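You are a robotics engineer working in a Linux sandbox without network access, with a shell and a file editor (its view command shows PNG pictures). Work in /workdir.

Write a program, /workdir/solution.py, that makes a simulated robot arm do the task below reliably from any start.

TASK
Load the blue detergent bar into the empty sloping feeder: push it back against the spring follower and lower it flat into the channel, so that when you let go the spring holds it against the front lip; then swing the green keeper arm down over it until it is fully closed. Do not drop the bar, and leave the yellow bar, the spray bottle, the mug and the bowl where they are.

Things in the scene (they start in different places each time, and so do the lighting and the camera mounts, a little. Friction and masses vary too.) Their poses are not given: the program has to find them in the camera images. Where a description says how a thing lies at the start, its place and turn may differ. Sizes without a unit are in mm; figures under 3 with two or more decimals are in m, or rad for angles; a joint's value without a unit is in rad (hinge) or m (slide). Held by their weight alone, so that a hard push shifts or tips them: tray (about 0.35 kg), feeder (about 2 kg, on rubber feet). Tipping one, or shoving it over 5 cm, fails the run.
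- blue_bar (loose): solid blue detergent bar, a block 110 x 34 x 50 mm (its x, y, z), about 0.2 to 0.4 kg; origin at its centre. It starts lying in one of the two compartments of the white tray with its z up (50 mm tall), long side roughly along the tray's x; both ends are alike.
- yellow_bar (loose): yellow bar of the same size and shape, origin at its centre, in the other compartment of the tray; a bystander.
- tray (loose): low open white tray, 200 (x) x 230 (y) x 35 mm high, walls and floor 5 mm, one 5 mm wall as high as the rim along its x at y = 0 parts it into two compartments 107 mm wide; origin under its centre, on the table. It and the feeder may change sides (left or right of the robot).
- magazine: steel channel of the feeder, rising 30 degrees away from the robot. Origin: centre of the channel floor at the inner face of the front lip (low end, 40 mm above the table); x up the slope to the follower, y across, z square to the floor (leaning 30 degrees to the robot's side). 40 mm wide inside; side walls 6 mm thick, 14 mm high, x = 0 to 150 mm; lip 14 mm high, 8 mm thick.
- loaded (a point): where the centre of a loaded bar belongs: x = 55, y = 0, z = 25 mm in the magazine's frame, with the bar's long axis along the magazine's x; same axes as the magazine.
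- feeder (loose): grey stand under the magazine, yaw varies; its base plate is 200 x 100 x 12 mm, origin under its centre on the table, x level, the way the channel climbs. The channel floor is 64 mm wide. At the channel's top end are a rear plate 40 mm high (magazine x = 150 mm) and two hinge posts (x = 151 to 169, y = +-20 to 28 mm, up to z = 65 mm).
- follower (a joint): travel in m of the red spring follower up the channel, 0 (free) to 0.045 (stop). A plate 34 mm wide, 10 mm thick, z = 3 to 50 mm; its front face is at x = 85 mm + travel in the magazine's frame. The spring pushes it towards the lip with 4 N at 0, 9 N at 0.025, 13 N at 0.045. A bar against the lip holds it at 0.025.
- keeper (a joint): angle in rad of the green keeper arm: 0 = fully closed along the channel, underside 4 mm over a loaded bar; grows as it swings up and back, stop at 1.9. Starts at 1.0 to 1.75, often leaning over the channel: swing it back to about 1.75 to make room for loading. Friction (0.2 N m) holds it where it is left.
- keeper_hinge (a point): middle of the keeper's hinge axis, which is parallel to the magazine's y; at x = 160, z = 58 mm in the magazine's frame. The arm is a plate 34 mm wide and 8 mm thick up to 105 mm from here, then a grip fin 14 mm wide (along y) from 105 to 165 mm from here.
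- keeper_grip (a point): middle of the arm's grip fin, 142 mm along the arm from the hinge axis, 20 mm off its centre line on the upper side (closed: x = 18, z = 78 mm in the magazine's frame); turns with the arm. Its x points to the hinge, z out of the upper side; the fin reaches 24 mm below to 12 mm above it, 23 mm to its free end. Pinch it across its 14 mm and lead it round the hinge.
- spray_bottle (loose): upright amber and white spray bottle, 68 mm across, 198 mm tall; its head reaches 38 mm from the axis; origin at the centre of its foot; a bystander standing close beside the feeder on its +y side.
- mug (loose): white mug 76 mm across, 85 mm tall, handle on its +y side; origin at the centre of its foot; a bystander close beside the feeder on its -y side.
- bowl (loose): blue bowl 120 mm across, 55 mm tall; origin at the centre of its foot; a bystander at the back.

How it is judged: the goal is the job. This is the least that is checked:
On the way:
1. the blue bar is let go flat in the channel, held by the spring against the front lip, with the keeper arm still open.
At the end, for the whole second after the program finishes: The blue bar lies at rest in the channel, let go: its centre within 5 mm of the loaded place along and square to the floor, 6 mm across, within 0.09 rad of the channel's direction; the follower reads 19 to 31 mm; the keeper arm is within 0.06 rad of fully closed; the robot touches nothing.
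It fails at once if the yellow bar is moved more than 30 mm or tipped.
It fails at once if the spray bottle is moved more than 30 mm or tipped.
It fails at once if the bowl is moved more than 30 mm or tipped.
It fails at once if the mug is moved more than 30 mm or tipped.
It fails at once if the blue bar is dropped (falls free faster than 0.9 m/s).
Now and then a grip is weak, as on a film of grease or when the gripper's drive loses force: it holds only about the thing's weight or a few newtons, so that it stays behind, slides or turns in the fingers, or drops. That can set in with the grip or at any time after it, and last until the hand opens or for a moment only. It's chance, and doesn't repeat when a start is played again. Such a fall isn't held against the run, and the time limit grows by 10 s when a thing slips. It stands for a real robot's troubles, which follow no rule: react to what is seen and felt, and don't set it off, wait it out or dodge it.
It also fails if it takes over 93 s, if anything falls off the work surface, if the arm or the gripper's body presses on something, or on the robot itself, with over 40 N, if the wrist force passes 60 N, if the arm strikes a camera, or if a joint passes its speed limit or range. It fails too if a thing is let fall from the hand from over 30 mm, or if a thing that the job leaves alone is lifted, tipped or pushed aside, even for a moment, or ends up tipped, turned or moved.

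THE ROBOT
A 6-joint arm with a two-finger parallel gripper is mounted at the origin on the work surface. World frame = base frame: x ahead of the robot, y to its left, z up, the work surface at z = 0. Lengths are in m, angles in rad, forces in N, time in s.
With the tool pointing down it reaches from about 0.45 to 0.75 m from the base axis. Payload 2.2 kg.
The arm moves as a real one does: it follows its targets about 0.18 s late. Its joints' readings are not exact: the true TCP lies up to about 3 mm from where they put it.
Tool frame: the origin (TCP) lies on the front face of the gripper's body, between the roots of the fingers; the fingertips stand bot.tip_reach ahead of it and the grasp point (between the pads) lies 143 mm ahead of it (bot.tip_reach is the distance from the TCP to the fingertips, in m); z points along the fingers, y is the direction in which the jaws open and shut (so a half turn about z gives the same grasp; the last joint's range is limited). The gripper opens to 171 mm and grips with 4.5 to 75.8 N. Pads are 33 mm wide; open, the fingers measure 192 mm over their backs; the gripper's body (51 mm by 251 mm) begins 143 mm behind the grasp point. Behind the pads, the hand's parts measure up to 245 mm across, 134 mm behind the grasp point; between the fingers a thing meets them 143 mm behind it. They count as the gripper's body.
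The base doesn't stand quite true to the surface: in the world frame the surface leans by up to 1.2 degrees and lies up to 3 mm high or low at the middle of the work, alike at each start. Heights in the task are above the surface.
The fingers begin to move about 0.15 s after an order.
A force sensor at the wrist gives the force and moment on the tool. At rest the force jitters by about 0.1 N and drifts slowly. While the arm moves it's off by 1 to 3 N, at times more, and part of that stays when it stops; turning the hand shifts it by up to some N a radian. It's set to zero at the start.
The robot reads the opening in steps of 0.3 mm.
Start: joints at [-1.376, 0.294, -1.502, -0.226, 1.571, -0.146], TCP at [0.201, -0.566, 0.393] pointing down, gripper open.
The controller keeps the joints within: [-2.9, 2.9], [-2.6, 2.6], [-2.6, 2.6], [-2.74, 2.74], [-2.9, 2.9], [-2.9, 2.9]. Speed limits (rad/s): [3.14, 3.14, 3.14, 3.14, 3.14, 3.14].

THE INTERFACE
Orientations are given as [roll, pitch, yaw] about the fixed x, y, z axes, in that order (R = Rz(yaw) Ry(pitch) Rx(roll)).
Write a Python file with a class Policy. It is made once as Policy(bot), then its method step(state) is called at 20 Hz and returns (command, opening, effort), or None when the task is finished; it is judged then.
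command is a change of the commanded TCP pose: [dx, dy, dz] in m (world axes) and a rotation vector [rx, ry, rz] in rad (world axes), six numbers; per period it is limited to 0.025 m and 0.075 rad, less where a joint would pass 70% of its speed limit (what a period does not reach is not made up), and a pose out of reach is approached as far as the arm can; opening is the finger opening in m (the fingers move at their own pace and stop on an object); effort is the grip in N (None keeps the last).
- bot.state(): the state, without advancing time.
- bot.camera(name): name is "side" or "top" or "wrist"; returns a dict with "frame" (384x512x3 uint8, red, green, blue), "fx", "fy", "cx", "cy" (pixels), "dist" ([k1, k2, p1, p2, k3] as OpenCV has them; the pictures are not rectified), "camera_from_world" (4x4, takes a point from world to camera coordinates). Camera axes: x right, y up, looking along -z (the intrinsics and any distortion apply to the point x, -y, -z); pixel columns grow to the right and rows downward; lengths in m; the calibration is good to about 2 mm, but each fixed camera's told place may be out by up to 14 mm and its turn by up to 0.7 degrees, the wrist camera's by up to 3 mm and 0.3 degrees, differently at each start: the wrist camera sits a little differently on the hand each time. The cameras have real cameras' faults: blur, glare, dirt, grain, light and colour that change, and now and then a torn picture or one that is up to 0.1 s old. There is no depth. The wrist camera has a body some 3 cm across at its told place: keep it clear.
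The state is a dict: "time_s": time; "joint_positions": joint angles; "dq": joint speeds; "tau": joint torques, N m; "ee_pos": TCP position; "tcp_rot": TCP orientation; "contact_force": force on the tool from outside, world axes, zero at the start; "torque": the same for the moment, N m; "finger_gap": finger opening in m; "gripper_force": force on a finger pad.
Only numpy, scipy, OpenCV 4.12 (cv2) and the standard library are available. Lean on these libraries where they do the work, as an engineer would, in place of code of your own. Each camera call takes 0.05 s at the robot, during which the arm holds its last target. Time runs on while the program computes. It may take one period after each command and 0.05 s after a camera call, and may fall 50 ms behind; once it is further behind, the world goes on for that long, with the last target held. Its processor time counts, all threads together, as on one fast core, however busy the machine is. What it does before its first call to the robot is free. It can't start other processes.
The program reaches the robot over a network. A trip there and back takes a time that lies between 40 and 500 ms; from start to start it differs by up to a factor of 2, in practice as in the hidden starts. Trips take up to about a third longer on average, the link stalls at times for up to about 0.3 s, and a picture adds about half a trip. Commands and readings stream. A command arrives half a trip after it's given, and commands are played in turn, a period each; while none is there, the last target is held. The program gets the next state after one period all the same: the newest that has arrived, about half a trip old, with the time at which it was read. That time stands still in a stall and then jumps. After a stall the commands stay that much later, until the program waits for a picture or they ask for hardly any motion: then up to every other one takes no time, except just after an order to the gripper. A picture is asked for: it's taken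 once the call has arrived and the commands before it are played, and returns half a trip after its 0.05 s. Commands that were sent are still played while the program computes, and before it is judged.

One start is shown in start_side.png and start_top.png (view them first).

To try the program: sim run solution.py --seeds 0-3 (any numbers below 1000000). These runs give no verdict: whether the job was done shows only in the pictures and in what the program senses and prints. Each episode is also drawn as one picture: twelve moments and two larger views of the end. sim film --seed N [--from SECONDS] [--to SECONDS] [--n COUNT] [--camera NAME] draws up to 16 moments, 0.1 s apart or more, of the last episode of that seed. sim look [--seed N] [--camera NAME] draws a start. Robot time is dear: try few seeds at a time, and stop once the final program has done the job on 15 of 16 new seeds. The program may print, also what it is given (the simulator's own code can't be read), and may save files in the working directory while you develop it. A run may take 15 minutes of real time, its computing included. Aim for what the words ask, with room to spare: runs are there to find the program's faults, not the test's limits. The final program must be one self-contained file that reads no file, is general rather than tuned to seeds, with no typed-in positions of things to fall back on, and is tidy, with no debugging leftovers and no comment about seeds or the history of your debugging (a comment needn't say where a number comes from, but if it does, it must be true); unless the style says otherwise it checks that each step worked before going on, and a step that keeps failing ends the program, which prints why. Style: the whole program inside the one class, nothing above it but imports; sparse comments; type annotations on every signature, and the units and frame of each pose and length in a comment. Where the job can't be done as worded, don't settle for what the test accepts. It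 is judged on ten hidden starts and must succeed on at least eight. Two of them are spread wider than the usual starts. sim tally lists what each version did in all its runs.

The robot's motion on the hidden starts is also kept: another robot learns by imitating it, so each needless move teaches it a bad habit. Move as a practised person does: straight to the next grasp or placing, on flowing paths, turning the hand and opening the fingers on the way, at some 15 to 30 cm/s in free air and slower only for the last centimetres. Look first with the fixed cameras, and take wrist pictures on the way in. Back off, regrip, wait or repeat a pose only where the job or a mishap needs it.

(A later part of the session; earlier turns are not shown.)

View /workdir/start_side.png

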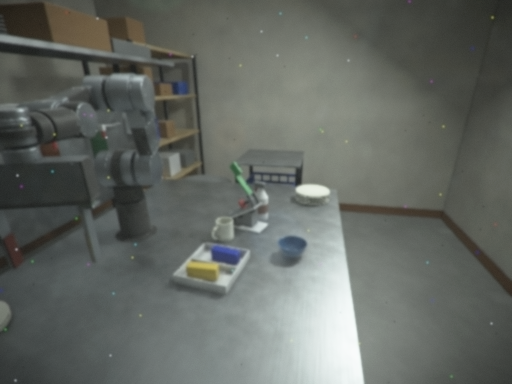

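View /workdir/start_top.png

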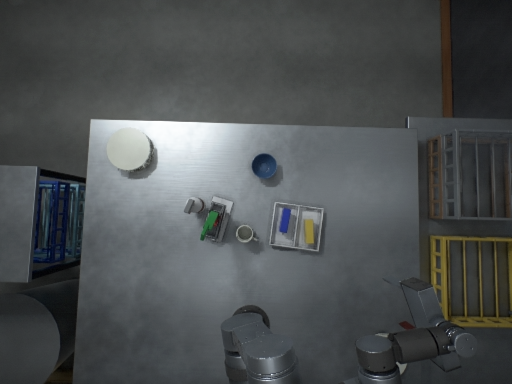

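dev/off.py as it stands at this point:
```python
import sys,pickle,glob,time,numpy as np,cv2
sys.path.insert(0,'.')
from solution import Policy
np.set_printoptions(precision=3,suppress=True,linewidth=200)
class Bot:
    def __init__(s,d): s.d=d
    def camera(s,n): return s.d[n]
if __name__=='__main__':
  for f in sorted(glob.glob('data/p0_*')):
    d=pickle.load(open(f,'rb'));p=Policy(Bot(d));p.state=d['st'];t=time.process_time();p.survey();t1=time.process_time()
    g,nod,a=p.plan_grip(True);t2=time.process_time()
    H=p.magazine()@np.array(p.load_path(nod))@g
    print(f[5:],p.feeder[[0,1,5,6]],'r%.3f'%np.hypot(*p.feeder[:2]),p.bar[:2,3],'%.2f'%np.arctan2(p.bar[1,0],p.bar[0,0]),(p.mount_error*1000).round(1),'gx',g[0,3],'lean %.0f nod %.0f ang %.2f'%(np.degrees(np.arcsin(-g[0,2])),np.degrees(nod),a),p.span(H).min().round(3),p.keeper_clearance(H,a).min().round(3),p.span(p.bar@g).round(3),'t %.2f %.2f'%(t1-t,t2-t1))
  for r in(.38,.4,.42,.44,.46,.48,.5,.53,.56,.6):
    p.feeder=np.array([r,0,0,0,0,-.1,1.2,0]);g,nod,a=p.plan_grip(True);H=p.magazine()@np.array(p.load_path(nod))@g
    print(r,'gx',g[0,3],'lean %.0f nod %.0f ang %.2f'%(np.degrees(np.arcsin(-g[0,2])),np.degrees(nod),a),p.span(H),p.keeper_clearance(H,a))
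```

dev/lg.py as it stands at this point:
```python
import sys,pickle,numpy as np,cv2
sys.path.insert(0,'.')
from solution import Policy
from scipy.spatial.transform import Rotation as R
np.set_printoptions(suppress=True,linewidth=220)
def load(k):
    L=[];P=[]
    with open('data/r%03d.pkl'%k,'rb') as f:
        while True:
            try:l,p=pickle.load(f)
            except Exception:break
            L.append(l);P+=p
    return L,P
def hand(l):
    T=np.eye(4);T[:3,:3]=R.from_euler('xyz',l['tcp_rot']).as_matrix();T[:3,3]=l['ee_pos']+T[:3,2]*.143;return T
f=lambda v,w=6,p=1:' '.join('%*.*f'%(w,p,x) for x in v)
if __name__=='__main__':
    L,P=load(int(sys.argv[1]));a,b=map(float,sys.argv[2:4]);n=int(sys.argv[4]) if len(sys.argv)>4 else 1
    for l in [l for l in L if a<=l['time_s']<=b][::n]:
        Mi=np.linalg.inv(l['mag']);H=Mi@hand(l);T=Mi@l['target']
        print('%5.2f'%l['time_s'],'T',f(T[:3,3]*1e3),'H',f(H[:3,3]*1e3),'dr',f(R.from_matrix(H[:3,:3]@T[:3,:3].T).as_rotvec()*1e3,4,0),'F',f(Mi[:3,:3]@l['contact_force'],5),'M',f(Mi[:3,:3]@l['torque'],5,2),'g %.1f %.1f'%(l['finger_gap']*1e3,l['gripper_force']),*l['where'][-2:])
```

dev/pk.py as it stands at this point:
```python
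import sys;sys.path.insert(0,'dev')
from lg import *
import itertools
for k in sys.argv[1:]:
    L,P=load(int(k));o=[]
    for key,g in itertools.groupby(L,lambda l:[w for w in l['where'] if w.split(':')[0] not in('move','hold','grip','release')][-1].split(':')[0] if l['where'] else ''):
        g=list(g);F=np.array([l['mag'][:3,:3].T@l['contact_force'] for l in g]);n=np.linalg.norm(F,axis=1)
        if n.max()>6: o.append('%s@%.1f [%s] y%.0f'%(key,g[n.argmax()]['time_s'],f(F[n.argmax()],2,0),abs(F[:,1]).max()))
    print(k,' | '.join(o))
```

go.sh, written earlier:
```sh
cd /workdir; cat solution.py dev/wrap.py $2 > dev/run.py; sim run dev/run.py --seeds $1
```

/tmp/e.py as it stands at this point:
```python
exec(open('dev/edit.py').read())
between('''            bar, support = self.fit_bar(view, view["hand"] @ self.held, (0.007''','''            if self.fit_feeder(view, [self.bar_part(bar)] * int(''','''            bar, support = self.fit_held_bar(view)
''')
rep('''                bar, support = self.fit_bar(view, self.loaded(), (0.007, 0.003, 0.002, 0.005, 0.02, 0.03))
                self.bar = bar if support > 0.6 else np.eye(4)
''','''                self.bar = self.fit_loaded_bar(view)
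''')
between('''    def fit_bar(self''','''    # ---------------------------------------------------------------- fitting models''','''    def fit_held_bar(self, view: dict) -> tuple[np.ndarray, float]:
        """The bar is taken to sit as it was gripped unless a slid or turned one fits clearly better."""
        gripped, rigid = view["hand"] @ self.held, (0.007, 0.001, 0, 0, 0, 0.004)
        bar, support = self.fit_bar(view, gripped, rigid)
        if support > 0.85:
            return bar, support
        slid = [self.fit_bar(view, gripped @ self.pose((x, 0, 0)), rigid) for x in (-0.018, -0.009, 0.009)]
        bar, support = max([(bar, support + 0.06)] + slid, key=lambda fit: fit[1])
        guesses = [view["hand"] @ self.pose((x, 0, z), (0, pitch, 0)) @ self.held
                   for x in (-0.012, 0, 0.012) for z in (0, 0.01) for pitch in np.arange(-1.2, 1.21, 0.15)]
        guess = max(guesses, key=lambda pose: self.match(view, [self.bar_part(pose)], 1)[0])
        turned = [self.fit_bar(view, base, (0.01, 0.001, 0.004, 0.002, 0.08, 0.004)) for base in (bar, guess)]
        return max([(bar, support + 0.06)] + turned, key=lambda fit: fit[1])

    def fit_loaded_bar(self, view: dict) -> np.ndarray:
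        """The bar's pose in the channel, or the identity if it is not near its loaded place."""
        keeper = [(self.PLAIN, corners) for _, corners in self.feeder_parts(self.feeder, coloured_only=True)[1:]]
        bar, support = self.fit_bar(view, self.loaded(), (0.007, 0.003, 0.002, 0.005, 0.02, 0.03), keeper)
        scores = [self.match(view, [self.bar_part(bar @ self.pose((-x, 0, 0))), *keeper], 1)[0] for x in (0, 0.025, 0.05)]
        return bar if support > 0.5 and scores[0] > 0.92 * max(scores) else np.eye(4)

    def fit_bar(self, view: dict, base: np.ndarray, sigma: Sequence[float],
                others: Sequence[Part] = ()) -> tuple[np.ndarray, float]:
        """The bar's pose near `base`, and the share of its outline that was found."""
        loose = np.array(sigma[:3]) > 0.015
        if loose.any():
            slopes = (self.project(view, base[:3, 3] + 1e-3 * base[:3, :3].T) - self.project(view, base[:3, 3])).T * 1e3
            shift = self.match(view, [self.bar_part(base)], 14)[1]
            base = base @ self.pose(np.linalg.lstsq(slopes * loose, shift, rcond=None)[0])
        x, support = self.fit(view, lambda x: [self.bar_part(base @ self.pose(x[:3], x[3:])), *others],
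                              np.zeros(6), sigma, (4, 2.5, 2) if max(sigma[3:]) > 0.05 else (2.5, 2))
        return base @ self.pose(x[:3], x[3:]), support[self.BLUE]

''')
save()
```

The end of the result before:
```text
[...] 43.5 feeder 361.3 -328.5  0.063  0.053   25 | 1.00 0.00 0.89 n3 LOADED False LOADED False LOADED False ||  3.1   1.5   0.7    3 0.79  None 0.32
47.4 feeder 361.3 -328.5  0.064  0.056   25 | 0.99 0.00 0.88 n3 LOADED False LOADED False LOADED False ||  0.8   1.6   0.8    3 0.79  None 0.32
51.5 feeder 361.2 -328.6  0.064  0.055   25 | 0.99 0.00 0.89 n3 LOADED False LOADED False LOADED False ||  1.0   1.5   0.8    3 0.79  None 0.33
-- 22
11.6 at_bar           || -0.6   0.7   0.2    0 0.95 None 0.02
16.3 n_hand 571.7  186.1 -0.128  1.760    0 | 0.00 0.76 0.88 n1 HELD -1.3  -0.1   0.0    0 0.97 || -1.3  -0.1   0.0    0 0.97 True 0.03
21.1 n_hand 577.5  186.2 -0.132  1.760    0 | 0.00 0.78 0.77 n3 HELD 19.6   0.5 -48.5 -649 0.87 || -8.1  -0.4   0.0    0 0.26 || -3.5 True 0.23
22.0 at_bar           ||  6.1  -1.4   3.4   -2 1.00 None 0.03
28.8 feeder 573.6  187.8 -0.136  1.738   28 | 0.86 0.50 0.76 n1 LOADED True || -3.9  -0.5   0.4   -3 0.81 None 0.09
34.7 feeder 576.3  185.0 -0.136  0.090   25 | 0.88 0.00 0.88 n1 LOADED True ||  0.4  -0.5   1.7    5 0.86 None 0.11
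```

```bash
cd /workdir && cat > /tmp/e.py <<'E'
exec(open('dev/edit.py').read())
between('''        bar, support = self.fit_bar(view, gripped, rigid)''','''    def fit_loaded_bar''','''        best = self.fit_bar(view, gripped, rigid)
        if best[1] > 0.85:
            return best

        def challenge(bases: list[np.ndarray], sigma: Sequence[float], margin: float) -> tuple[np.ndarray, float]:
            rival = max((self.fit_bar(view, base, sigma) for base in bases), key=lambda fit: fit[1])
            return rival if rival[1] > best[1] + margin else best

        best = challenge([gripped @ self.pose((x, 0, 0)) for x in (-0.018, -0.009, 0.009)], rigid, 0.06)
        guesses = [view["hand"] @ self.pose((x, 0, z), (0, pitch, 0)) @ self.held
                   for x in (-0.012, 0, 0.012) for z in (0, 0.01) for pitch in np.arange(-1.2, 1.21, 0.15)]
        guess = max(guesses, key=lambda pose: self.match(view, [self.bar_part(pose)], 1)[0])
        return challenge([best[0], guess], (0.01, 0.001, 0.004, 0.002, 0.08, 0.004), 0.11)

''')
save()
E
python3 /tmp/e.py; OMP_NUM_THREADS=1 python3 dev/rp.py 9 10 11 19 21 | grep -E '^--|HELD'; OMP_NUM_THREADS=1 python3 dev/off.py | tail -15
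```

```text
-- 9
14.6 n_hand 433.9 -226.4  0.200  1.757    0 | 0.00 0.89 0.84 n1 HELD -0.4  -0.8  -0.2   29 0.94 || -0.5  -0.8  -0.0    0 0.82 ||  6.3 True 0.21
-- 10
 7.6 n_hand 420.4  221.0  0.194  1.700    0 | 0.00 0.97 0.93 n2 HELD  0.3  -0.3  -0.0    0 1.00 ||  0.3  -0.3  -0.0    0 1.00 True 0.05
 7.6 n_hand 420.4  220.7  0.195  1.700    0 | 0.00 0.97 0.96 n1 HELD  0.2  -0.3  -0.0    0 0.98 ||  0.2  -0.3  -0.0    0 0.98 True 0.03
 7.6 n_hand 420.4  220.8  0.195  1.700    0 | 0.00 0.97 0.94 n1 HELD  0.3  -0.3  -0.0    0 0.97 ||  0.3  -0.3  -0.0    0 0.97 True 0.03
11.9 n_hand 422.9  221.6  0.196  1.700    0 | 0.00 0.96 0.82 n3 HELD  1.3  -0.6   0.0   -0 0.42 HELD  1.3  -0.6   0.0   -0 0.42 HELD  False 0.57
15.7 n_hand 423.2  221.6  0.194  1.700    0 | 0.00 0.97 0.94 n1 HELD -5.0  -0.4  -7.9 -157 0.98 || -2.0  -0.2  -0.0    0 0.72 ||  8.9 True 0.19
15.7 n_hand 423.2  221.6  0.194  1.700    0 | 0.00 0.97 0.93 n1 HELD -5.1  -0.4  -7.8 -184 1.00 || -2.0  -0.2   0.0   -0 0.75 ||  8.1 True 0.19
15.7 n_hand 423.1  221.7  0.193  1.700    0 | 0.00 0.93 0.94 n1 HELD -5.1  -0.4  -7.7 -185 0.98 || -2.0  -0.2   0.0   -0 0.75 ||  8.0 True 0.19
-- 11
16.1 n_hand 378.4 -249.3 -0.329  1.791    0 | 0.00 0.84 0.87 n1 HELD -1.0  -0.8   0.0   -0 0.82 || -1.0  -0.8   0.0   -0 0.82 || -4.6 True 0.19
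-- 19
17.3 n_hand 512.7  260.3 -0.024  1.786    0 | 0.00 0.76 0.80 n1 HELD -0.2  -0.2  -0.0    0 0.71 || -0.2  -0.2  -0.0    0 0.71 ||  7.1 True 0.20
22.4 n_hand 512.1  259.9 -0.023  1.786    0 | 0.00 0.83 0.81 n1 HELD 18.4  -0.5  20.0 1146 0.57 ||  1.8  -0.1  -0.0   -0 0.45 || -1.0 True 0.21
26.3 n_hand 512.7  260.2 -0.026  1.786    0 | 0.00 0.81 0.72 n1 HELD -0.9  -0.4   0.0   -0 0.79 || -0.9  -0.4   0.0   -0 0.79 ||  7.0 True 0.21
-- 21
15.9 n_hand 365.5 -328.6  0.063  1.760    0 | 0.00 1.00 0.91 n1 HELD -0.5  -0.8  -0.0    0 0.97 || -0.5  -0.8  -0.0    0 0.97 True 0.03
20.3 n_hand 363.8 -329.2  0.073  1.760    0 | 0.00 0.96 0.70 n3 HELD  1.2  -0.9   0.0    0 0.47 HELD  1.2  -0.9   0.0    0 0.47 HELD  False 0.61
24.2 n_hand 365.5 -328.9  0.069  1.760    0 | 0.00 1.00 0.94 n1 HELD -9.4  -1.0  -0.0   -0 0.96 ||  2.1  -1.0   0.0   -0 0.70 ||  5.5 True 0.20
28.4 n_hand 365.4 -328.6  0.064  1.760    0 | 0.00 1.00 0.91 n1 HELD-13.3   0.2   2.9   74 0.96 || -2.4   0.1   0.0   -0 0.69 ||  2.9 True 0.20
p0_5.pkl [ 0.382  0.311 -0.14   1.67 ] r0.493 [ 0.559 -0.297] -0.49 [-2.7 -1.2 -1.3] gx 0.0 lean 4 nod 5 ang 1.67 0.185 0.03 0.429 t 0.22 0.01
p0_6.pkl [ 0.49  -0.124 -0.097  1.12 ] r0.506 [0.564 0.372] 0.04 [-0.2 -1.4  1.8] gx 0.0 lean 4 nod 15 ang 1.77 0.19 0.036 0.468 t 0.24 0.01
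p0_7.pkl [ 0.374  0.238 -0.157  1.5  ] r0.443 [ 0.46  -0.348] 0.07 [-0.3 -0.   0.4] gx 0.035 lean 8 nod 10 ang 1.77 0.185 0.033 0.413 t 0.22 0.01
p0_8.pkl [ 0.428 -0.236  0.243  1.47 ] r0.489 [0.458 0.123] -0.58 [0.4 0.5 1.1] gx 0.0 lean 4 nod 10 ang 1.77 0.187 0.037 0.263 t 0.25 0.01
p0_9.pkl [ 0.426 -0.306 -0.243  1.2  ] r0.525 [0.647 0.297] -0.05 [ 1.   1.5 -1.8] gx 0.0 lean 4 nod 10 ang 1.77 0.187 0.037 0.506 t 0.25 0.01
0.38 gx 0.028 lean 22 nod 10 ang 1.77 [0.206 0.213 0.209 0.185 0.185] [0.031 0.013 0.008 0.008 0.008]
0.4 gx 0.035 lean 18 nod 10 ang 1.86 [0.201 0.21  0.208 0.185 0.186] [0.044 0.018 0.021 0.027 0.022]
0.42 gx 0.035 lean 14 nod 10 ang 1.86 [0.19  0.201 0.2   0.181 0.182] [0.053 0.027 0.033 0.033 0.028]
0.44 gx 0.035 lean 10 nod 10 ang 1.77 [0.179 0.194 0.196 0.18  0.182] [0.061 0.033 0.03  0.037 0.031]
0.46 gx 0.035 lean 8 nod 10 ang 1.77 [0.184 0.2   0.205 0.191 0.194] [0.065 0.037 0.035 0.039 0.033]
0.48 gx 0.0 lean 8 nod 15 ang 1.86 [0.202 0.218 0.2   0.182 0.185] [0.061 0.028 0.04  0.038 0.032]
0.5 gx 0.0 lean 4 nod 15 ang 1.77 [0.194 0.213 0.202 0.19  0.194] [0.069 0.036 0.046 0.042 0.037]
0.53 gx 0.0 lean 4 nod 10 ang 1.77 [0.189 0.212 0.225 0.221 0.225] [0.083 0.049 0.048 0.042 0.037]
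0.56 gx 0.0 lean 6 nod 0 ang 1.77 [0.179 0.208 0.25  0.257 0.26 ] [0.109 0.076 0.049 0.036 0.03 ]
0.6 gx 0.0 lean 4 nod 0 ang 1.77 [0.214 0.243 0.285 0.292 0.295] [0.116 0.084 0.054 0.042 0.037]
```

```bash
cd /workdir && sh dev/go.sh 40-43 2>&1 | cut -c1-170
```

```text
seed 40: ran (35.08 s, 0.22 s of it while the program computed)
  peaks (forces smoothed over 0.04 s; joint_speed as a share of its limit): {'wrist_N': 26.54, 'joint_speed': 0.46}
  printed:
    log 25
    4.2 feeder [427.4 223.  -10.8] [-0.012 -0.012 -0.306  1.46   0.   ] [1.   0.   0.   0.88] True
    8.5 feeder [428.8 223.8  -9.8] [-0.01  -0.013 -0.312  1.773  0.   ] [0.96 0.85 0.   0.98] True
    11.2    bar [ 517.9 -203.2   27.7] [ 1.7 -0.3  0.3] [ 0.  1. -1.] 1.0
    The grip on the bar gave way.
    17.4    bar [ 520.3 -204.4   29.3] [2.7 0.1 3.8] [0. 1. 7.] 1.0
      held [ 0.7  0.  14.3] lean 0.07 nod 0.17
    22.1    bar [391.2 235.9 120.8] [ 0.2 -0.4  0. ] [0. 0. 0.] 0.89
    22.1 feeder [429.6 222.3  -9.6] [-0.012 -0.012 -0.309  1.773  0.   ] [0.   0.87 0.   0.87] True
      seat True [116.8  -0.5   3.8]
    27.8 feeder [429.  223.8 -10. ] [-0.009 -0.014 -0.314  1.776  0.026] [0.97 1.   0.   0.88] True
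    27.8    bar [460.1 212.9  81.4] [ 0.2 -1.2  1.8] [ 0. 16.  8.] 0.85
    33.5 feeder [428.1 222.8 -10.3] [-0.011 -0.014 -0.308 -0.011  0.025] [0.95 0.   0.   0.95] True
    33.5    bar [459.8 212.7  79.5] [-0.3 -0.6  0.2] [0. 0. 8.] 1.0
    Done: the bar is loaded and the keeper closed.
    q3 -2.54 -1.51
seed 41: ran (34.52 s, 0.23 s of it while the program computed)
  peaks (forces smoothed over 0.04 s; joint_speed as a share of its limit): {'wrist_N': 20.79, 'joint_speed': 0.43}
  printed:
    log 24
    3.1 feeder [ 455.2 -149.1   -5.5] [-0.016 -0.013  0.221  1.163  0.   ] [0.85 0.   0.   0.86] True
    7.8 feeder [ 455.8 -149.2   -5.4] [-0.017 -0.012  0.22   1.859  0.   ] [0.89 0.67 0.   0.9 ] True
    10.4    bar [572.2 246.4  21.8] [-3.7 -0.7 -0. ] [-0.  2.  3.] 1.0
    The grip on the bar gave way.
    15.7    bar [570.6 245.   20.5] [-5.8 -1.   0.7] [ 0.  1. -4.] 0.98
      held [ 1.8  0.  14.3] lean 0.14 nod 0.26
    20.9    bar [ 418.5 -156.5  131.8] [-0.5 -0.6  0. ] [ 0.  0. -1.] 0.87
    20.9 feeder [ 455.4 -149.3   -4. ] [-0.017 -0.012  0.225  1.859  0.   ] [0.   0.93 0.   0.91] True
      seat True [115.6   0.7   0.2]
    27.2 feeder [ 455.6 -148.8   -5. ] [-0.016 -0.012  0.221  1.86   0.025] [0.72 0.88 0.   0.85] True
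    27.2    bar [ 486.8 -138.9   85.8] [-0.8  1.2  2.2] [-0. 22.  6.] 0.81
    33.0 feeder [ 454.7 -150.3   -6.9] [-0.018 -0.013  0.226 -0.012  0.025] [1.   0.   0.   0.84] True
    33.0    bar [ 487.2 -138.6   84.6] [1.  2.2 1.8] [-0.  6. 18.] 0.89
    Done: the bar is loaded and the keeper closed.
    q3 -2.57 -1.34
seed 42: ran (29.84 s, 0.24 s of it while the program computed)
  peaks (forces smoothed over 0.04 s; joint_speed as a share of its limit): {'wrist_N': 20.64, 'joint_speed': 0.45}
  printed:
    log 23
    2.8 feeder [ 411.8 -256.    -3.6] [-0.016 -0.014  0.14   1.077  0.   ] [0.91 0.   0.   0.82] True
    7.5 feeder [ 413.9 -255.4   -3.2] [-0.015 -0.013  0.136  1.773  0.   ] [0.92 0.62 0.   0.95] True
    10.8    bar [500.3 315.3  20. ] [-5.4 -0.8  0. ] [-0.  1.  2.] 1.0
      held [ 1.3  0.  14.3] lean 0.10 nod 0.17
    16.4    bar [ 374.3 -259.8  126.9] [-1.1 -0.5 -0. ] [ 0.  0. -0.] 0.87
    16.4 feeder [ 412.1 -255.9   -3.1] [-0.018 -0.012  0.141  1.773  0.   ] [0.   0.7  0.   0.86] True
      seat True [116.1   0.4   2.5]
    22.6 feeder [ 411.8 -256.1   -3.9] [-0.017 -0.012  0.139  1.783  0.026] [0.76 0.87 0.   0.93] True
    22.6    bar [ 444.6 -248.9   86.8] [-0.   1.   1.5] [-0. 18.  2.] 0.85
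    28.3 feeder [ 410.  -256.5   -4.4] [-0.018 -0.014  0.139 -0.016  0.025] [0.93 0.   0.   0.85] True
    28.3    bar [ 443.7 -248.7   86.8] [1.1 1.3 1.3] [-0.  4. 10.] 1.0
    Done: the bar is loaded and the keeper closed.
    q3 -2.56 -1.51
seed 43: ran (29.38 s, 0.26 s of it while the program computed)
  peaks (forces smoothed over 0.04 s; joint_speed as a share of its limit): {'wrist_N': 16.96, 'joint_speed': 0.44}
  printed:
    log 26
    3.0 feeder [ 399.7 -323.    -3.5] [-0.016 -0.014  0.232  1.094  0.   ] [0.97 0.   0.   0.85] True
    7.7 feeder [ 401.7 -322.2   -2.8] [-0.016 -0.014  0.23   1.759  0.   ] [1.   0.85 0.   0.97] True
    10.6    bar [438.7 151.9  21.8] [-1.1  0.5  0.2] [-0.  0. -5.] 1.0
      held [ 0.7  0.  14.3] lean 0.07 nod 0.00
    16.0    bar [ 363.5 -329.9  116.7] [ 0.  -0.7  0. ] [ 0.  0. -1.] 0.95
    16.0 feeder [ 402.3 -322.8   -2.3] [-0.015 -0.012  0.233  1.759  0.   ] [0.   1.   0.   0.92] True
      seat True [116.1   0.5   3.6]
    21.9 feeder [ 402.4 -323.6   -2.8] [-0.019 -0.013  0.238  1.765  0.026] [1.   1.   0.   0.87] True
    21.9    bar [ 434.7 -312.8   88.1] [0.3 0.8 1.5] [-0. 15. -3.] 0.85
    27.8 feeder [ 400.6 -323.4   -2.6] [-0.016 -0.014  0.235 -0.025  0.025] [0.94 0.   0.   0.73] True
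    27.8    bar [ 434.  -312.8   88.9] [1.6 0.9 1.4] [-0.  3. 11.] 1.0
    Done: the bar is loaded and the keeper closed.
    q3 -2.47 -1.51
seed 40 drawn, picture: /workdir/pics/film_48_40.png
seed 41 drawn, picture: /workdir/pics/film_48_41.png
seed 42 drawn, picture: /workdir/pics/film_48_42.png
seed 43 drawn, picture: /workdir/pics/film_48_43.png
4 run
```

```bash
cd /workdir && python3 dev/lg.py 25 11.2 17.6 2 | cut -c1-200; python3 dev/lg.py 24 10.4 16 2 | cut -c1-200; python3 dev/pk.py 23 24 25 26
```

View /workdir/pics/film_48_40.png

```text
11.40 T  226.7 -393.6  -30.1 H  227.0 -393.4  -29.0 dr    0   -1    0 F   0.0   0.1   0.0 M  0.02 -0.10 -0.02 g 45.9 0.0 reach_for:151 move:490
11.49 T  224.8 -392.1  -34.7 H  226.9 -393.6  -29.2 dr   -0    1   -2 F  -0.2  -0.1   0.1 M  0.03 -0.11 -0.02 g 45.9 0.0 reach_for:151 move:490
11.60 T  220.6 -389.0  -45.0 H  226.5 -393.6  -29.6 dr   -1    5   -8 F  -0.3   0.0   0.1 M  0.04 -0.10 -0.03 g 45.9 0.0 reach_for:151 move:490
11.70 T  215.0 -384.8  -59.0 H  227.5 -393.9  -31.7 dr   -4    4  -14 F   0.9  -0.8   1.0 M -0.01 -0.09  0.00 g 45.9 0.0 reach_for:151 move:490
11.80 T  209.2 -381.3  -72.1 H  225.1 -391.8  -38.3 dr   -4    5  -17 F   0.6  -0.7   0.6 M  0.02 -0.08 -0.00 g 45.9 0.0 reach_for:151 move:490
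11.90 T  204.0 -379.5  -82.4 H  219.5 -388.4  -49.1 dr   -3    7  -15 F   0.1   0.1   0.1 M  0.03 -0.06 -0.03 g 45.9 0.0 reach_for:151 move:490
12.00 T  199.2 -379.0  -90.2 H  214.1 -384.8  -61.6 dr   -1    5  -10 F   0.2  -0.2  -0.0 M  0.07 -0.10 -0.02 g 45.9 0.0 reach_for:151 move:490
12.08 T  194.9 -379.1  -96.6 H  208.8 -382.1  -71.7 dr   -0    5   -6 F   0.1   0.4  -0.3 M  0.08 -0.08 -0.05 g 45.9 0.0 reach_for:151 move:490
12.19 T  191.9 -379.1 -100.9 H  202.8 -380.1  -82.7 dr    1    4   -2 F  -0.3   0.3   0.4 M  0.09 -0.09 -0.03 g 45.9 0.0 reach_for:151 move:490
12.30 T  190.7 -379.1 -102.7 H  197.8 -379.5  -91.2 dr    1    2   -1 F   0.5   0.1  -0.3 M  0.05 -0.08 -0.02 g 45.9 0.0 reach_for:151 move:490
12.39 T  190.5 -379.1 -103.0 H  194.2 -379.4  -96.7 dr    0    2   -1 F  -0.1  -0.2  -0.5 M  0.06 -0.08 -0.03 g 45.9 0.0 reach_for:151 move:490
12.50 T  190.5 -379.1 -103.0 H  191.5 -379.3 -100.7 dr    0    2   -0 F  -0.1   0.0  -0.7 M  0.05 -0.07 -0.04 g 45.9 0.0 pick:140 grip:519
12.60 T  190.5 -379.1 -103.0 H  190.9 -379.3 -102.2 dr    0    0   -0 F  -0.0  -0.0  -0.1 M  0.05 -0.06 -0.03 g 45.9 0.0 pick:140 grip:519
12.69 T  190.5 -379.1 -103.0 H  191.0 -379.3 -102.6 dr   -0   -1    0 F   0.0  -0.1   0.2 M  0.04 -0.08 -0.03 g 45.2 0.0 pick:140 grip:519
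12.80 T  190.5 -379.1 -103.0 H  190.9 -379.3 -102.8 dr   -0   -1    0 F  -0.0  -2.0   1.9 M  0.18  0.15 -0.12 g 34.2 1.5 pick:140 grip:519
12.89 T  191.0 -379.1 -102.2 H  190.9 -379.2 -102.8 dr   -0   -1    0 F   0.1   0.7   3.6 M  0.18  0.48 -0.14 g 33.8 25.0 carry:214 move:490
13.00 T  193.7 -379.2  -97.7 H  190.9 -379.2 -102.8 dr   -0   -1    0 F   0.3   1.0   6.0 M  0.20  0.84 -0.19 g 33.8 25.0 carry:214 move:490
13.10 T  199.6 -379.2  -87.8 H  190.9 -379.2 -102.8 dr   -0   -1    0 F   0.4   0.9   5.0 M  0.16  0.61 -0.16 g 33.8 25.0 carry:214 move:490
13.20 T  207.6 -379.2  -74.1 H  189.5 -379.0 -101.6 dr    0    4   -0 F  -1.7  -0.6  -2.2 M  0.00 -0.22  0.01 g 33.8 25.0 carry:214 move:490
13.30 T  212.9 -377.0  -59.3 H  189.9 -378.5  -96.5 dr    2   10   -1 F  -3.5   0.1  -3.5 M  0.08 -0.07 -0.05 g 33.8 25.0 carry:214 move:490
13.40 T  210.1 -369.5  -43.7 H  198.5 -379.0  -86.2 dr    1    8    1 F  -0.9  -0.3  -2.4 M  0.07 -0.22 -0.04 g 33.8 25.0 carry:214 move:490
13.48 T  198.9 -356.4  -27.1 H  205.2 -379.0  -75.4 dr    1    9    3 F  -0.3  -1.4  -3.0 M  0.01 -0.19  0.02 g 33.8 25.0 carry:214 move:490
13.60 T  183.9 -340.7  -10.0 H  211.2 -376.0  -58.2 dr    0    9    5 F  -0.1  -0.7  -2.8 M -0.02 -0.32  0.03 g 33.8 25.0 carry:214 move:490
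13.69 T  184.2 -341.2  -10.9 H  209.1 -369.0  -43.5 dr   -1    5    4 F   0.2  -1.9  -3.0 M  0.01 -0.31  0.04 g 33.8 25.0 carry:219 move:490
13.79 T  185.8 -344.1  -16.0 H  198.6 -356.3  -27.1 dr   -1    1    2 F  -1.3  -0.5  -0.9 M  0.04 -0.02 -0.02 g 33.8 25.0 carry:219 move:490
13.89 T  189.5 -350.6  -27.3 H  190.4 -345.5  -15.0 dr    1   -5    1 F  -1.7   1.9   0.0 M  0.29  0.17 -0.17 g 33.8 25.0 carry:219 move:490
14.00 T  194.6 -359.5  -42.7 H  188.1 -343.6  -12.9 dr   -1  -10   -0 F  -1.5   0.5  -0.9 M  0.17  0.04 -0.08 g 33.8 25.0 carry:219 move:490
14.09 T  199.6 -368.4  -58.6 H  188.0 -345.5  -18.1 dr   -1  -10   -2 F  -1.4   1.6  -1.2 M  0.20  0.03 -0.11 g 33.8 25.0 carry:219 move:490
14.20 T  202.4 -375.2  -72.2 H  190.2 -352.1  -30.5 dr   -1   -7   -3 F  -1.4  -0.5  -2.0 M  0.09 -0.02 -0.06 g 33.8 25.0 carry:219 move:490
14.29 T  201.9 -378.5  -81.9 H  193.8 -359.5  -43.7 dr   -1   -4   -3 F  -0.5  -0.5  -2.1 M  0.07 -0.11 -0.03 g 33.8 25.0 carry:219 move:490
14.39 T  198.9 -379.2  -88.9 H  197.4 -367.7  -58.8 dr   -1   -0   -3 F  -1.0  -0.3  -2.0 M  0.03 -0.18 -0.01 g 33.8 25.0 carry:219 move:490
14.50 T  195.4 -379.2  -94.9 H  199.1 -374.5  -73.0 dr   -1    3   -3 F  -0.3  -0.4  -2.9 M -0.01 -0.22  0.03 g 33.8 25.0 carry:219 move:490
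14.59 T  192.5 -379.2  -99.7 H  198.3 -377.5  -82.1 dr   -0    4   -2 F  -0.8  -1.4  -3.0 M  0.00 -0.21 -0.01 g 33.8 25.0 carry:219 move:490
14.70 T  190.9 -379.1 -102.3 H  196.0 -378.7  -89.9 dr    0    4   -1 F  -1.3  -0.7  -2.9 M  0.05 -0.13 -0.02 g 33.8 25.0 carry:219 move:490
14.79 T  190.5 -379.1 -102.9 H  195.1 -379.1  -94.8 dr   -0    1   -0 F  -0.9  -0.2  -1.9 M  0.05 -0.17 -0.02 g 33.8 25.0 carry:219 move:490
14.90 T  190.5 -379.1 -103.0 H  192.6 -379.1  -99.3 dr    0    0   -0 F  -1.3  -0.5  -2.4 M  0.06 -0.13 -0.03 g 33.8 25.0 find_bar:286 release:535
14.99 T  190.5 -379.1 -103.0 H  193.2 -379.2 -100.7 dr   -0   -3    1 F  -2.3   0.6   3.9 M  0.26  0.84 -0.15 g 33.8 25.0 find_bar:286 release:535
15.10 T  190.5 -379.1 -103.0 H  193.9 -379.4 -101.3 dr   -1   -6    1 F  -1.7   2.2  17.5 M  0.61  2.88 -0.42 g 33.8 25.0 find_bar:286 release:535
15.20 T  190.6 -379.1 -102.9 H  192.2 -379.7 -102.4 dr   -1   -3    1 F  -1.3  -0.9   0.5 M -0.02  0.05  0.01 g 39.0 0.0 find_bar:288 move:490
15.29 T  191.6 -379.1 -101.3 H  191.5 -379.3 -102.8 dr   -0   -2    1 F   0.2   0.1   0.1 M  0.09 -0.05 -0.05 g 44.9 0.0 find_bar:288 move:490
15.39 T  195.0 -379.1  -96.4 H  191.1 -379.4 -102.9 dr   -1   -2    0 F   0.1  -0.2   0.1 M  0.06 -0.06 -0.02 g 45.9 0.0 find_bar:288 move:490
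15.49 T  200.7 -379.0  -88.0 H  190.9 -379.4 -102.9 dr   -0   -1    0 F   0.4  -0.4   0.1 M  0.05 -0.12 -0.01 g 45.9 0.0 find_bar:288 move:490
15.59 T  207.3 -378.9  -78.1 H  189.5 -378.9 -101.3 dr    1    4   -0 F  -0.9  -0.0  -0.7 M  0.09 -0.05 -0.05 g 45.9 0.0 find_bar:288 move:490
15.69 T  214.0 -378.8  -68.2 H  193.1 -379.1  -96.0 dr    0    4   -0 F  -0.0  -0.5  -0.8 M  0.07 -0.06 -0.01 g 45.9 0.0 find_bar:288 move:490
15.80 T  220.6 -378.7  -58.5 H  201.0 -379.5  -86.8 dr   -0    0   -0 F  -0.4  -0.2  -0.9 M  0.05 -0.10 -0.02 g 45.9 0.0 find_bar:288 move:490
15.90 T  225.9 -378.6  -50.6 H  207.9 -379.5  -77.3 dr   -1   -1    0 F  -0.5  -0.2  -0.5 M  0.08 -0.09 -0.03 g 45.9 0.0 find_bar:288 move:490
15.99 T  228.9 -378.6  -46.2 H  213.9 -379.5  -68.4 dr   -1   -1    0 F  -0.2  -0.8  -0.8 M  0.06 -0.07 -0.05 g 45.9 0.0 find_bar:288 move:490
16.10 T  229.7 -378.6  -45.0 H  221.1 -379.4  -58.3 dr   -1   -2    0 F   0.3   0.2  -0.5 M  0.07 -0.08 -0.04 g 45.9 0.0 find_bar:288 move:490
16.20 T  229.7 -378.6  -45.0 H  226.4 -379.4  -51.0 dr   -1   -4    0 F   0.5  -0.2   1.2 M  0.06 -0.06 -0.03 g 45.9 0.0 find_bar:290 hold:501
16.29 T  229.7 -378.6  -45.0 H  228.7 -379.1  -47.4 dr   -1   -3    0 F   0.0  -0.2   1.1 M  0.07 -0.09 -0.02 g 45.9 0.0 find_bar:290 hold:501
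16.39 T  229.7 -378.6  -45.0 H  228.6 -378.9  -46.1 dr   -0   -0    0 F   0.1  -0.1   0.3 M  0.08 -0.06 -0.03 g 45.9 0.0 find_bar:290 hold:501
16.49 T  229.9 -378.6  -44.8 H  228.3 -378.7  -45.9 dr   -0    1   -0 F  -0.0   0.1   0.1 M  0.05 -0.07 -0.03 g 45.9 0.0 pick:132 move:490
16.74 T  231.6 -379.0  -43.1 H  229.0 -378.6  -45.4 dr   -2   -2    1 F   0.2   0.1  -0.1 M  0.06 -0.07 -0.03 g 45.9 0.0 pick:132 move:490
16.85 T  234.9 -379.7  -39.7 H  229.0 -378.6  -45.3 dr   -5   -8    2 F  -0.1  -0.0  -0.1 M  0.05 -0.06 -0.03 g 45.9 0.0 pick:132 move:490
16.95 T  237.6 -380.3  -36.9 H  229.4 -378.4  -44.5 dr   -7  -10    3 F  -0.3  -0.0  -0.3 M  0.06 -0.06 -0.01 g 45.9 0.0 pick:132 move:490
17.04 T  238.5 -380.4  -36.0 H  231.5 -378.5  -42.5 dr   -5   -8    3 F   0.4   0.1   0.2 M  0.06 -0.07 -0.04 g 45.9 0.0 pick:132 move:490
17.15 T  238.5 -380.4  -36.0 H  235.8 -379.7  -39.2 dr   -3   -6    2 F   0.3  -0.2  -0.2 M  0.05 -0.11 -0.02 g 45.9 0.0 look_at_bar:623 hold:501
17.24 T  238.5 -380.4  -36.0 H  237.9 -380.3  -37.3 dr   -2   -4    1 F   0.4  -0.5   0.2 M  0.04 -0.12 -0.03 g 45.9 0.0 look_at_bar:623 hold:501
17.34 T  238.5 -380.4  -36.0 H  238.0 -380.4  -36.6 dr   -1   -2    0 F   0.2  -0.2   0.4 M  0.04 -0.10 -0.02 g 45.9 0.0 look_at_bar:623 hold:501
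17.44 T  238.4 -380.4  -36.2 H  237.6 -380.4  -36.5 dr   -0    0    0 F  -0.0  -0.2   0.3 M  0.05 -0.08 -0.03 g 45.9 0.0 reach_for:151 move:490
10.57 T  219.3  364.2  -19.1 H  219.0  363.9  -18.5 dr    0    0   -0 F  -0.4  -0.4   0.3 M -0.00 -0.22  0.01 g 45.9 0.0 reach_for:151 move:490
10.67 T  217.1  363.7  -23.8 H  219.3  364.1  -18.4 dr    3    0    1 F  -0.1  -0.2   0.2 M -0.00 -0.23 -0.01 g 45.9 0.0 reach_for:151 move:490
10.76 T  212.2  362.7  -34.3 H  219.3  364.1  -18.5 dr    8    2    4 F  -0.2  -0.3   0.4 M  0.01 -0.17  0.02 g 45.9 0.0 reach_for:151 move:490
10.87 T  205.5  361.3  -48.5 H  220.1  364.3  -20.8 dr   14   -1    6 F   0.7  -0.8   1.1 M  0.01 -0.23  0.00 g 45.9 0.0 reach_for:151 move:490
10.96 T  198.8  360.1  -62.3 H  217.2  363.9  -27.2 dr   17   -1    8 F   0.3  -0.7   1.5 M  0.00 -0.22  0.01 g 45.9 0.0 reach_for:151 move:490
11.06 T  192.7  359.5  -73.1 H  210.3  363.1  -38.9 dr   16    3    8 F  -0.2  -0.8  -0.1 M -0.01 -0.21  0.00 g 45.9 0.0 reach_for:151 move:490
11.15 T  187.3  359.5  -81.0 H  203.7  362.0  -51.2 dr   11    4    6 F   0.5  -1.0  -0.3 M  0.00 -0.22  0.00 g 45.9 0.0 reach_for:151 move:490
11.27 T  182.3  359.7  -87.3 H  195.4  360.8  -65.8 dr    5    4    3 F  -0.2  -0.4  -0.3 M  0.01 -0.23  0.00 g 45.9 0.0 reach_for:151 move:490
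11.35 T  178.7  359.9  -92.0 H  190.3  360.5  -74.1 dr    3    4    2 F  -0.1  -0.9  -0.2 M  0.00 -0.25  0.02 g 45.9 0.0 reach_for:151 move:490
11.47 T  177.0  359.9  -94.1 H  184.5  360.3  -83.0 dr    1    3    1 F  -0.1  -0.5  -0.0 M  0.02 -0.24 -0.01 g 45.9 0.0 reach_for:151 move:490
11.56 T  176.7  360.0  -94.6 H  181.0  360.2  -88.2 dr    1    2    0 F  -0.1  -0.3  -0.6 M  0.03 -0.22  0.01 g 45.9 0.0 reach_for:151 move:490
11.66 T  176.7  360.0  -94.6 H  178.1  360.2  -92.0 dr    0    1    0 F  -0.4  -0.1  -0.4 M  0.02 -0.22  0.01 g 45.9 0.0 pick:140 grip:519
11.77 T  176.7  360.0  -94.6 H  177.1  360.1  -93.8 dr    0    0    0 F  -0.3  -0.3   0.1 M  0.02 -0.22 -0.00 g 45.9 0.0 pick:140 grip:519
11.87 T  176.7  360.0  -94.6 H  177.3  360.1  -94.2 dr    0   -1   -0 F  -0.2  -0.3  -0.1 M  0.01 -0.22 -0.00 g 45.9 0.0 pick:140 grip:519
11.97 T  176.7  360.0  -94.6 H  177.2  360.1  -94.3 dr    0   -1   -0 F  -0.2  -0.2   0.2 M  0.02 -0.21 -0.01 g 38.3 0.0 pick:140 grip:519
12.06 T  176.8  359.9  -94.4 H  177.1  360.6  -94.4 dr    1   -1   -0 F   0.2   0.7   0.4 M  0.18 -0.23 -0.17 g 33.8 25.0 carry:214 move:490
12.17 T  178.1  359.9  -92.2 H  177.1  360.6  -94.4 dr    1   -1   -1 F   0.2   0.8   2.5 M  0.25  0.07 -0.22 g 33.8 25.0 carry:214 move:490
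12.27 T  179.9  359.8  -89.1 H  177.0  360.6  -94.5 dr    1   -1   -1 F   0.5   1.2   0.4 M  0.43 -0.37 -0.31 g 33.8 7.6 carry:219 move:490
12.37 T  181.4  359.8  -86.7 H  176.2  360.3  -94.1 dr    1    1   -0 F   0.5   0.7  -0.7 M  0.34 -0.48 -0.25 g 33.8 6.7 carry:219 move:490
12.46 T  184.8  359.6  -80.8 H  175.9  359.9  -92.1 dr   -0    4    0 F  -1.1   0.8  -0.7 M  0.28 -0.24 -0.20 g 33.8 6.7 carry:219 move:490
12.57 T  187.6  359.5  -76.1 H  178.8  359.7  -89.0 dr   -0    2    0 F  -0.5   1.1  -0.4 M  0.24 -0.29 -0.15 g 33.8 6.7 carry:219 move:490
12.67 T  186.9  359.6  -77.3 H  181.2  359.6  -84.8 dr   -0    2    0 F  -0.4   0.5  -0.4 M  0.23 -0.27 -0.17 g 33.8 6.7 carry:219 move:490
12.77 T  183.6  359.7  -82.8 H  185.7  359.4  -79.5 dr   -1   -1    0 F  -0.5   0.1   0.4 M  0.12 -0.22 -0.06 g 33.8 6.7 carry:219 move:490
12.87 T  180.2  359.8  -88.6 H  188.4  359.2  -77.3 dr   -1   -4    0 F   0.6  -0.8   1.3 M -0.02 -0.17  0.03 g 33.8 6.7 carry:219 move:490
12.97 T  177.9  359.9  -92.6 H  187.3  359.1  -79.5 dr   -1   -5    1 F   0.6  -1.2   1.2 M -0.09 -0.17  0.10 g 33.8 6.7 carry:219 move:490
13.06 T  176.9  359.9  -94.3 H  183.8  359.3  -84.3 dr   -1   -3    0 F   0.6  -0.1   0.8 M  0.02 -0.23  0.03 g 33.8 6.7 carry:219 move:490
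13.16 T  176.7  360.0  -94.6 H  178.5  359.7  -89.8 dr   -0    2   -0 F  -0.2  -0.3   0.2 M  0.10 -0.22 -0.04 g 33.8 6.7 carry:219 move:490
13.27 T  176.7  360.0  -94.6 H  176.5  359.7  -93.2 dr   -1    2    0 F  -0.2  -0.2   0.2 M  0.03 -0.18  0.01 g 33.8 6.7 find_bar:286 release:535
13.36 T  176.7  360.0  -94.6 H  176.4  359.6  -94.2 dr   -1    1    0 F  -0.2  -1.0   0.7 M -0.05 -0.12  0.09 g 33.8 6.7 find_bar:286 release:535
13.46 T  176.7  360.0  -94.6 H  176.6  359.8  -94.5 dr   -0   -0   -0 F  -0.1  -0.1  -0.1 M  0.05 -0.23 -0.03 g 35.9 0.0 find_bar:286 release:535
13.56 T  177.1  359.9  -94.1 H  176.7  359.9  -94.5 dr   -0   -0   -0 F   0.2  -0.2   0.0 M  0.02 -0.23 -0.02 g 44.2 0.0 find_bar:288 move:490
13.67 T  179.4  359.8  -91.1 H  176.6  359.9  -94.6 dr   -0   -0   -0 F   0.0  -0.4  -0.0 M  0.02 -0.22  0.01 g 45.9 0.0 find_bar:288 move:490
13.76 T  184.5  359.6  -84.6 H  176.6  359.9  -94.6 dr   -0   -0   -0 F   0.2  -0.3  -0.1 M  0.01 -0.23 -0.01 g 45.9 0.0 find_bar:288 move:490
13.86 T  191.5  359.3  -75.6 H  175.4  359.8  -93.9 dr   -0    4   -0 F  -0.9  -0.5  -0.6 M  0.02 -0.20  0.00 g 45.9 0.0 find_bar:288 move:490
13.97 T  198.8  358.9  -66.2 H  178.6  359.7  -89.4 dr   -0    5    0 F  -1.1  -0.9   0.1 M  0.00 -0.21 -0.00 g 45.9 0.0 find_bar:288 move:490
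14.06 T  206.2  358.6  -56.8 H  185.8  359.6  -82.2 dr    0    1    0 F  -0.4  -0.4   0.1 M  0.02 -0.23 -0.02 g 45.9 0.0 find_bar:288 move:490
14.17 T  212.9  358.3  -48.1 H  194.3  359.5  -72.4 dr    0   -1    0 F   0.2  -0.5   0.3 M  0.03 -0.24 -0.00 g 45.9 0.0 find_bar:288 move:490
14.26 T  217.6  358.1  -42.2 H  200.9  359.4  -63.9 dr    0   -2    0 F  -0.1  -0.3   0.1 M  0.02 -0.23  0.00 g 45.9 0.0 find_bar:288 move:490
14.37 T  219.5  358.0  -39.8 H  208.7  359.2  -54.1 dr    1   -2    0 F  -0.4  -0.8   1.1 M  0.02 -0.22 -0.00 g 45.9 0.0 find_bar:288 move:490
14.47 T  219.7  358.0  -39.4 H  215.1  358.9  -46.5 dr    1   -4    0 F  -0.1  -0.2   0.5 M  0.01 -0.22 -0.01 g 45.9 0.0 find_bar:288 move:490
14.57 T  219.7  358.0  -39.4 H  218.3  358.6  -42.2 dr    0   -3    0 F  -0.1  -0.3   0.8 M  0.01 -0.22  0.02 g 45.9 0.0 find_bar:290 hold:501
14.67 T  219.7  358.0  -39.4 H  218.6  358.3  -40.7 dr    0   -0    0 F  -0.0  -0.7   0.5 M  0.01 -0.21  0.01 g 45.9 0.0 find_bar:290 hold:501
14.77 T  219.7  358.0  -39.4 H  218.3  358.2  -40.4 dr    0    1    0 F  -0.1  -0.5   0.2 M  0.01 -0.23  0.00 g 45.9 0.0 find_bar:290 hold:501
15.00 T  220.7  357.7  -38.5 H  219.0  358.1  -39.8 dr   -1    0    0 F   0.0  -0.3   0.3 M  0.01 -0.22  0.01 g 45.9 0.0 pick:132 move:490
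15.09 T  224.7  356.7  -35.0 H  219.1  358.1  -39.7 dr   -5   -2    3 F  -0.0  -0.3   0.3 M  0.02 -0.21 -0.00 g 45.9 0.0 pick:132 move:490
15.19 T  230.1  355.4  -30.2 H  219.2  357.9  -39.3 dr  -10   -3    6 F  -0.3  -0.0  -0.2 M  0.02 -0.22 -0.02 g 45.9 0.0 pick:132 move:490
15.30 T  233.3  354.6  -27.4 H  221.4  357.4  -37.2 dr  -11   -3    6 F  -1.4  -0.3  -0.3 M  0.03 -0.18 -0.01 g 45.9 0.0 pick:132 move:490
15.40 T  233.9  354.4  -26.9 H  226.4  356.2  -33.3 dr   -7   -3    4 F  -0.4  -0.2   0.5 M  0.02 -0.21  0.02 g 45.9 0.0 pick:132 move:490
15.49 T  233.9  354.4  -26.9 H  231.5  355.0  -29.7 dr   -4   -4    2 F   0.6  -1.0   0.2 M -0.02 -0.23  0.02 g 45.9 0.0 look_at_bar:623 hold:501
15.60 T  233.9  354.4  -26.9 H  233.6  354.5  -27.7 dr   -2   -3    0 F   0.4  -0.4   0.6 M -0.01 -0.24  0.00 g 45.9 0.0 look_at_bar:623 hold:501
15.70 T  233.9  354.4  -26.9 H  232.9  354.5  -27.5 dr   -1    0    0 F  -0.3  -0.3   0.1 M  0.01 -0.22  0.00 g 45.9 0.0 look_at_bar:623 hold:501
15.93 T  233.3  354.5  -27.5 H  233.3  354.6  -27.1 dr    0    0    0 F  -0.2  -0.4   0.3 M -0.01 -0.23  0.02 g 45.9 0.0 reach_for:151 move:490
23 swing@4.9 [-6  4  5] y5 | carry@13.1 [-4 -1 -5] y2 | push_in@18.7 [-13 -1  5] y2 | feel_for_floor@19.9 [-13  1  8] y2 | load@20.1 [-14  3 15] y3 | swing@26.9 [ 2  6 12] y6
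24 swing@5.0 [-5  4 10] y4 | push_in@22.5 [-12 -1  8] y1 | feel_for_floor@24.5 [-13  2  9] y2 | load@24.6 [-15  3 15] y4 | swing@31.8 [ 3  3 13] y4
25 swing@6.1 [-3 -3  9] y3 | carry@13.1 [ 0  1  6] y2 | find_bar@15.0 [ 2  2 24] y2 | push_in@23.9 [-12 -0  5] y2 | feel_for_floor@25.1 [-13 -1  8] y1 | load@25.2 [-14 -2 11] y3 | swing@32.3 [ 4 -7 12] y7
26 swing@5.1 [-6  4  6] y5 | carry@12.6 [ 1  1  7] y2 | push_in@18.2 [-12  0  3] y2 | feel_for_floor@19.3 [-13  2  7] y2 | load@19.4 [-13  5 12] y5 | swing@26.6 [ 2  6 12] y6
```

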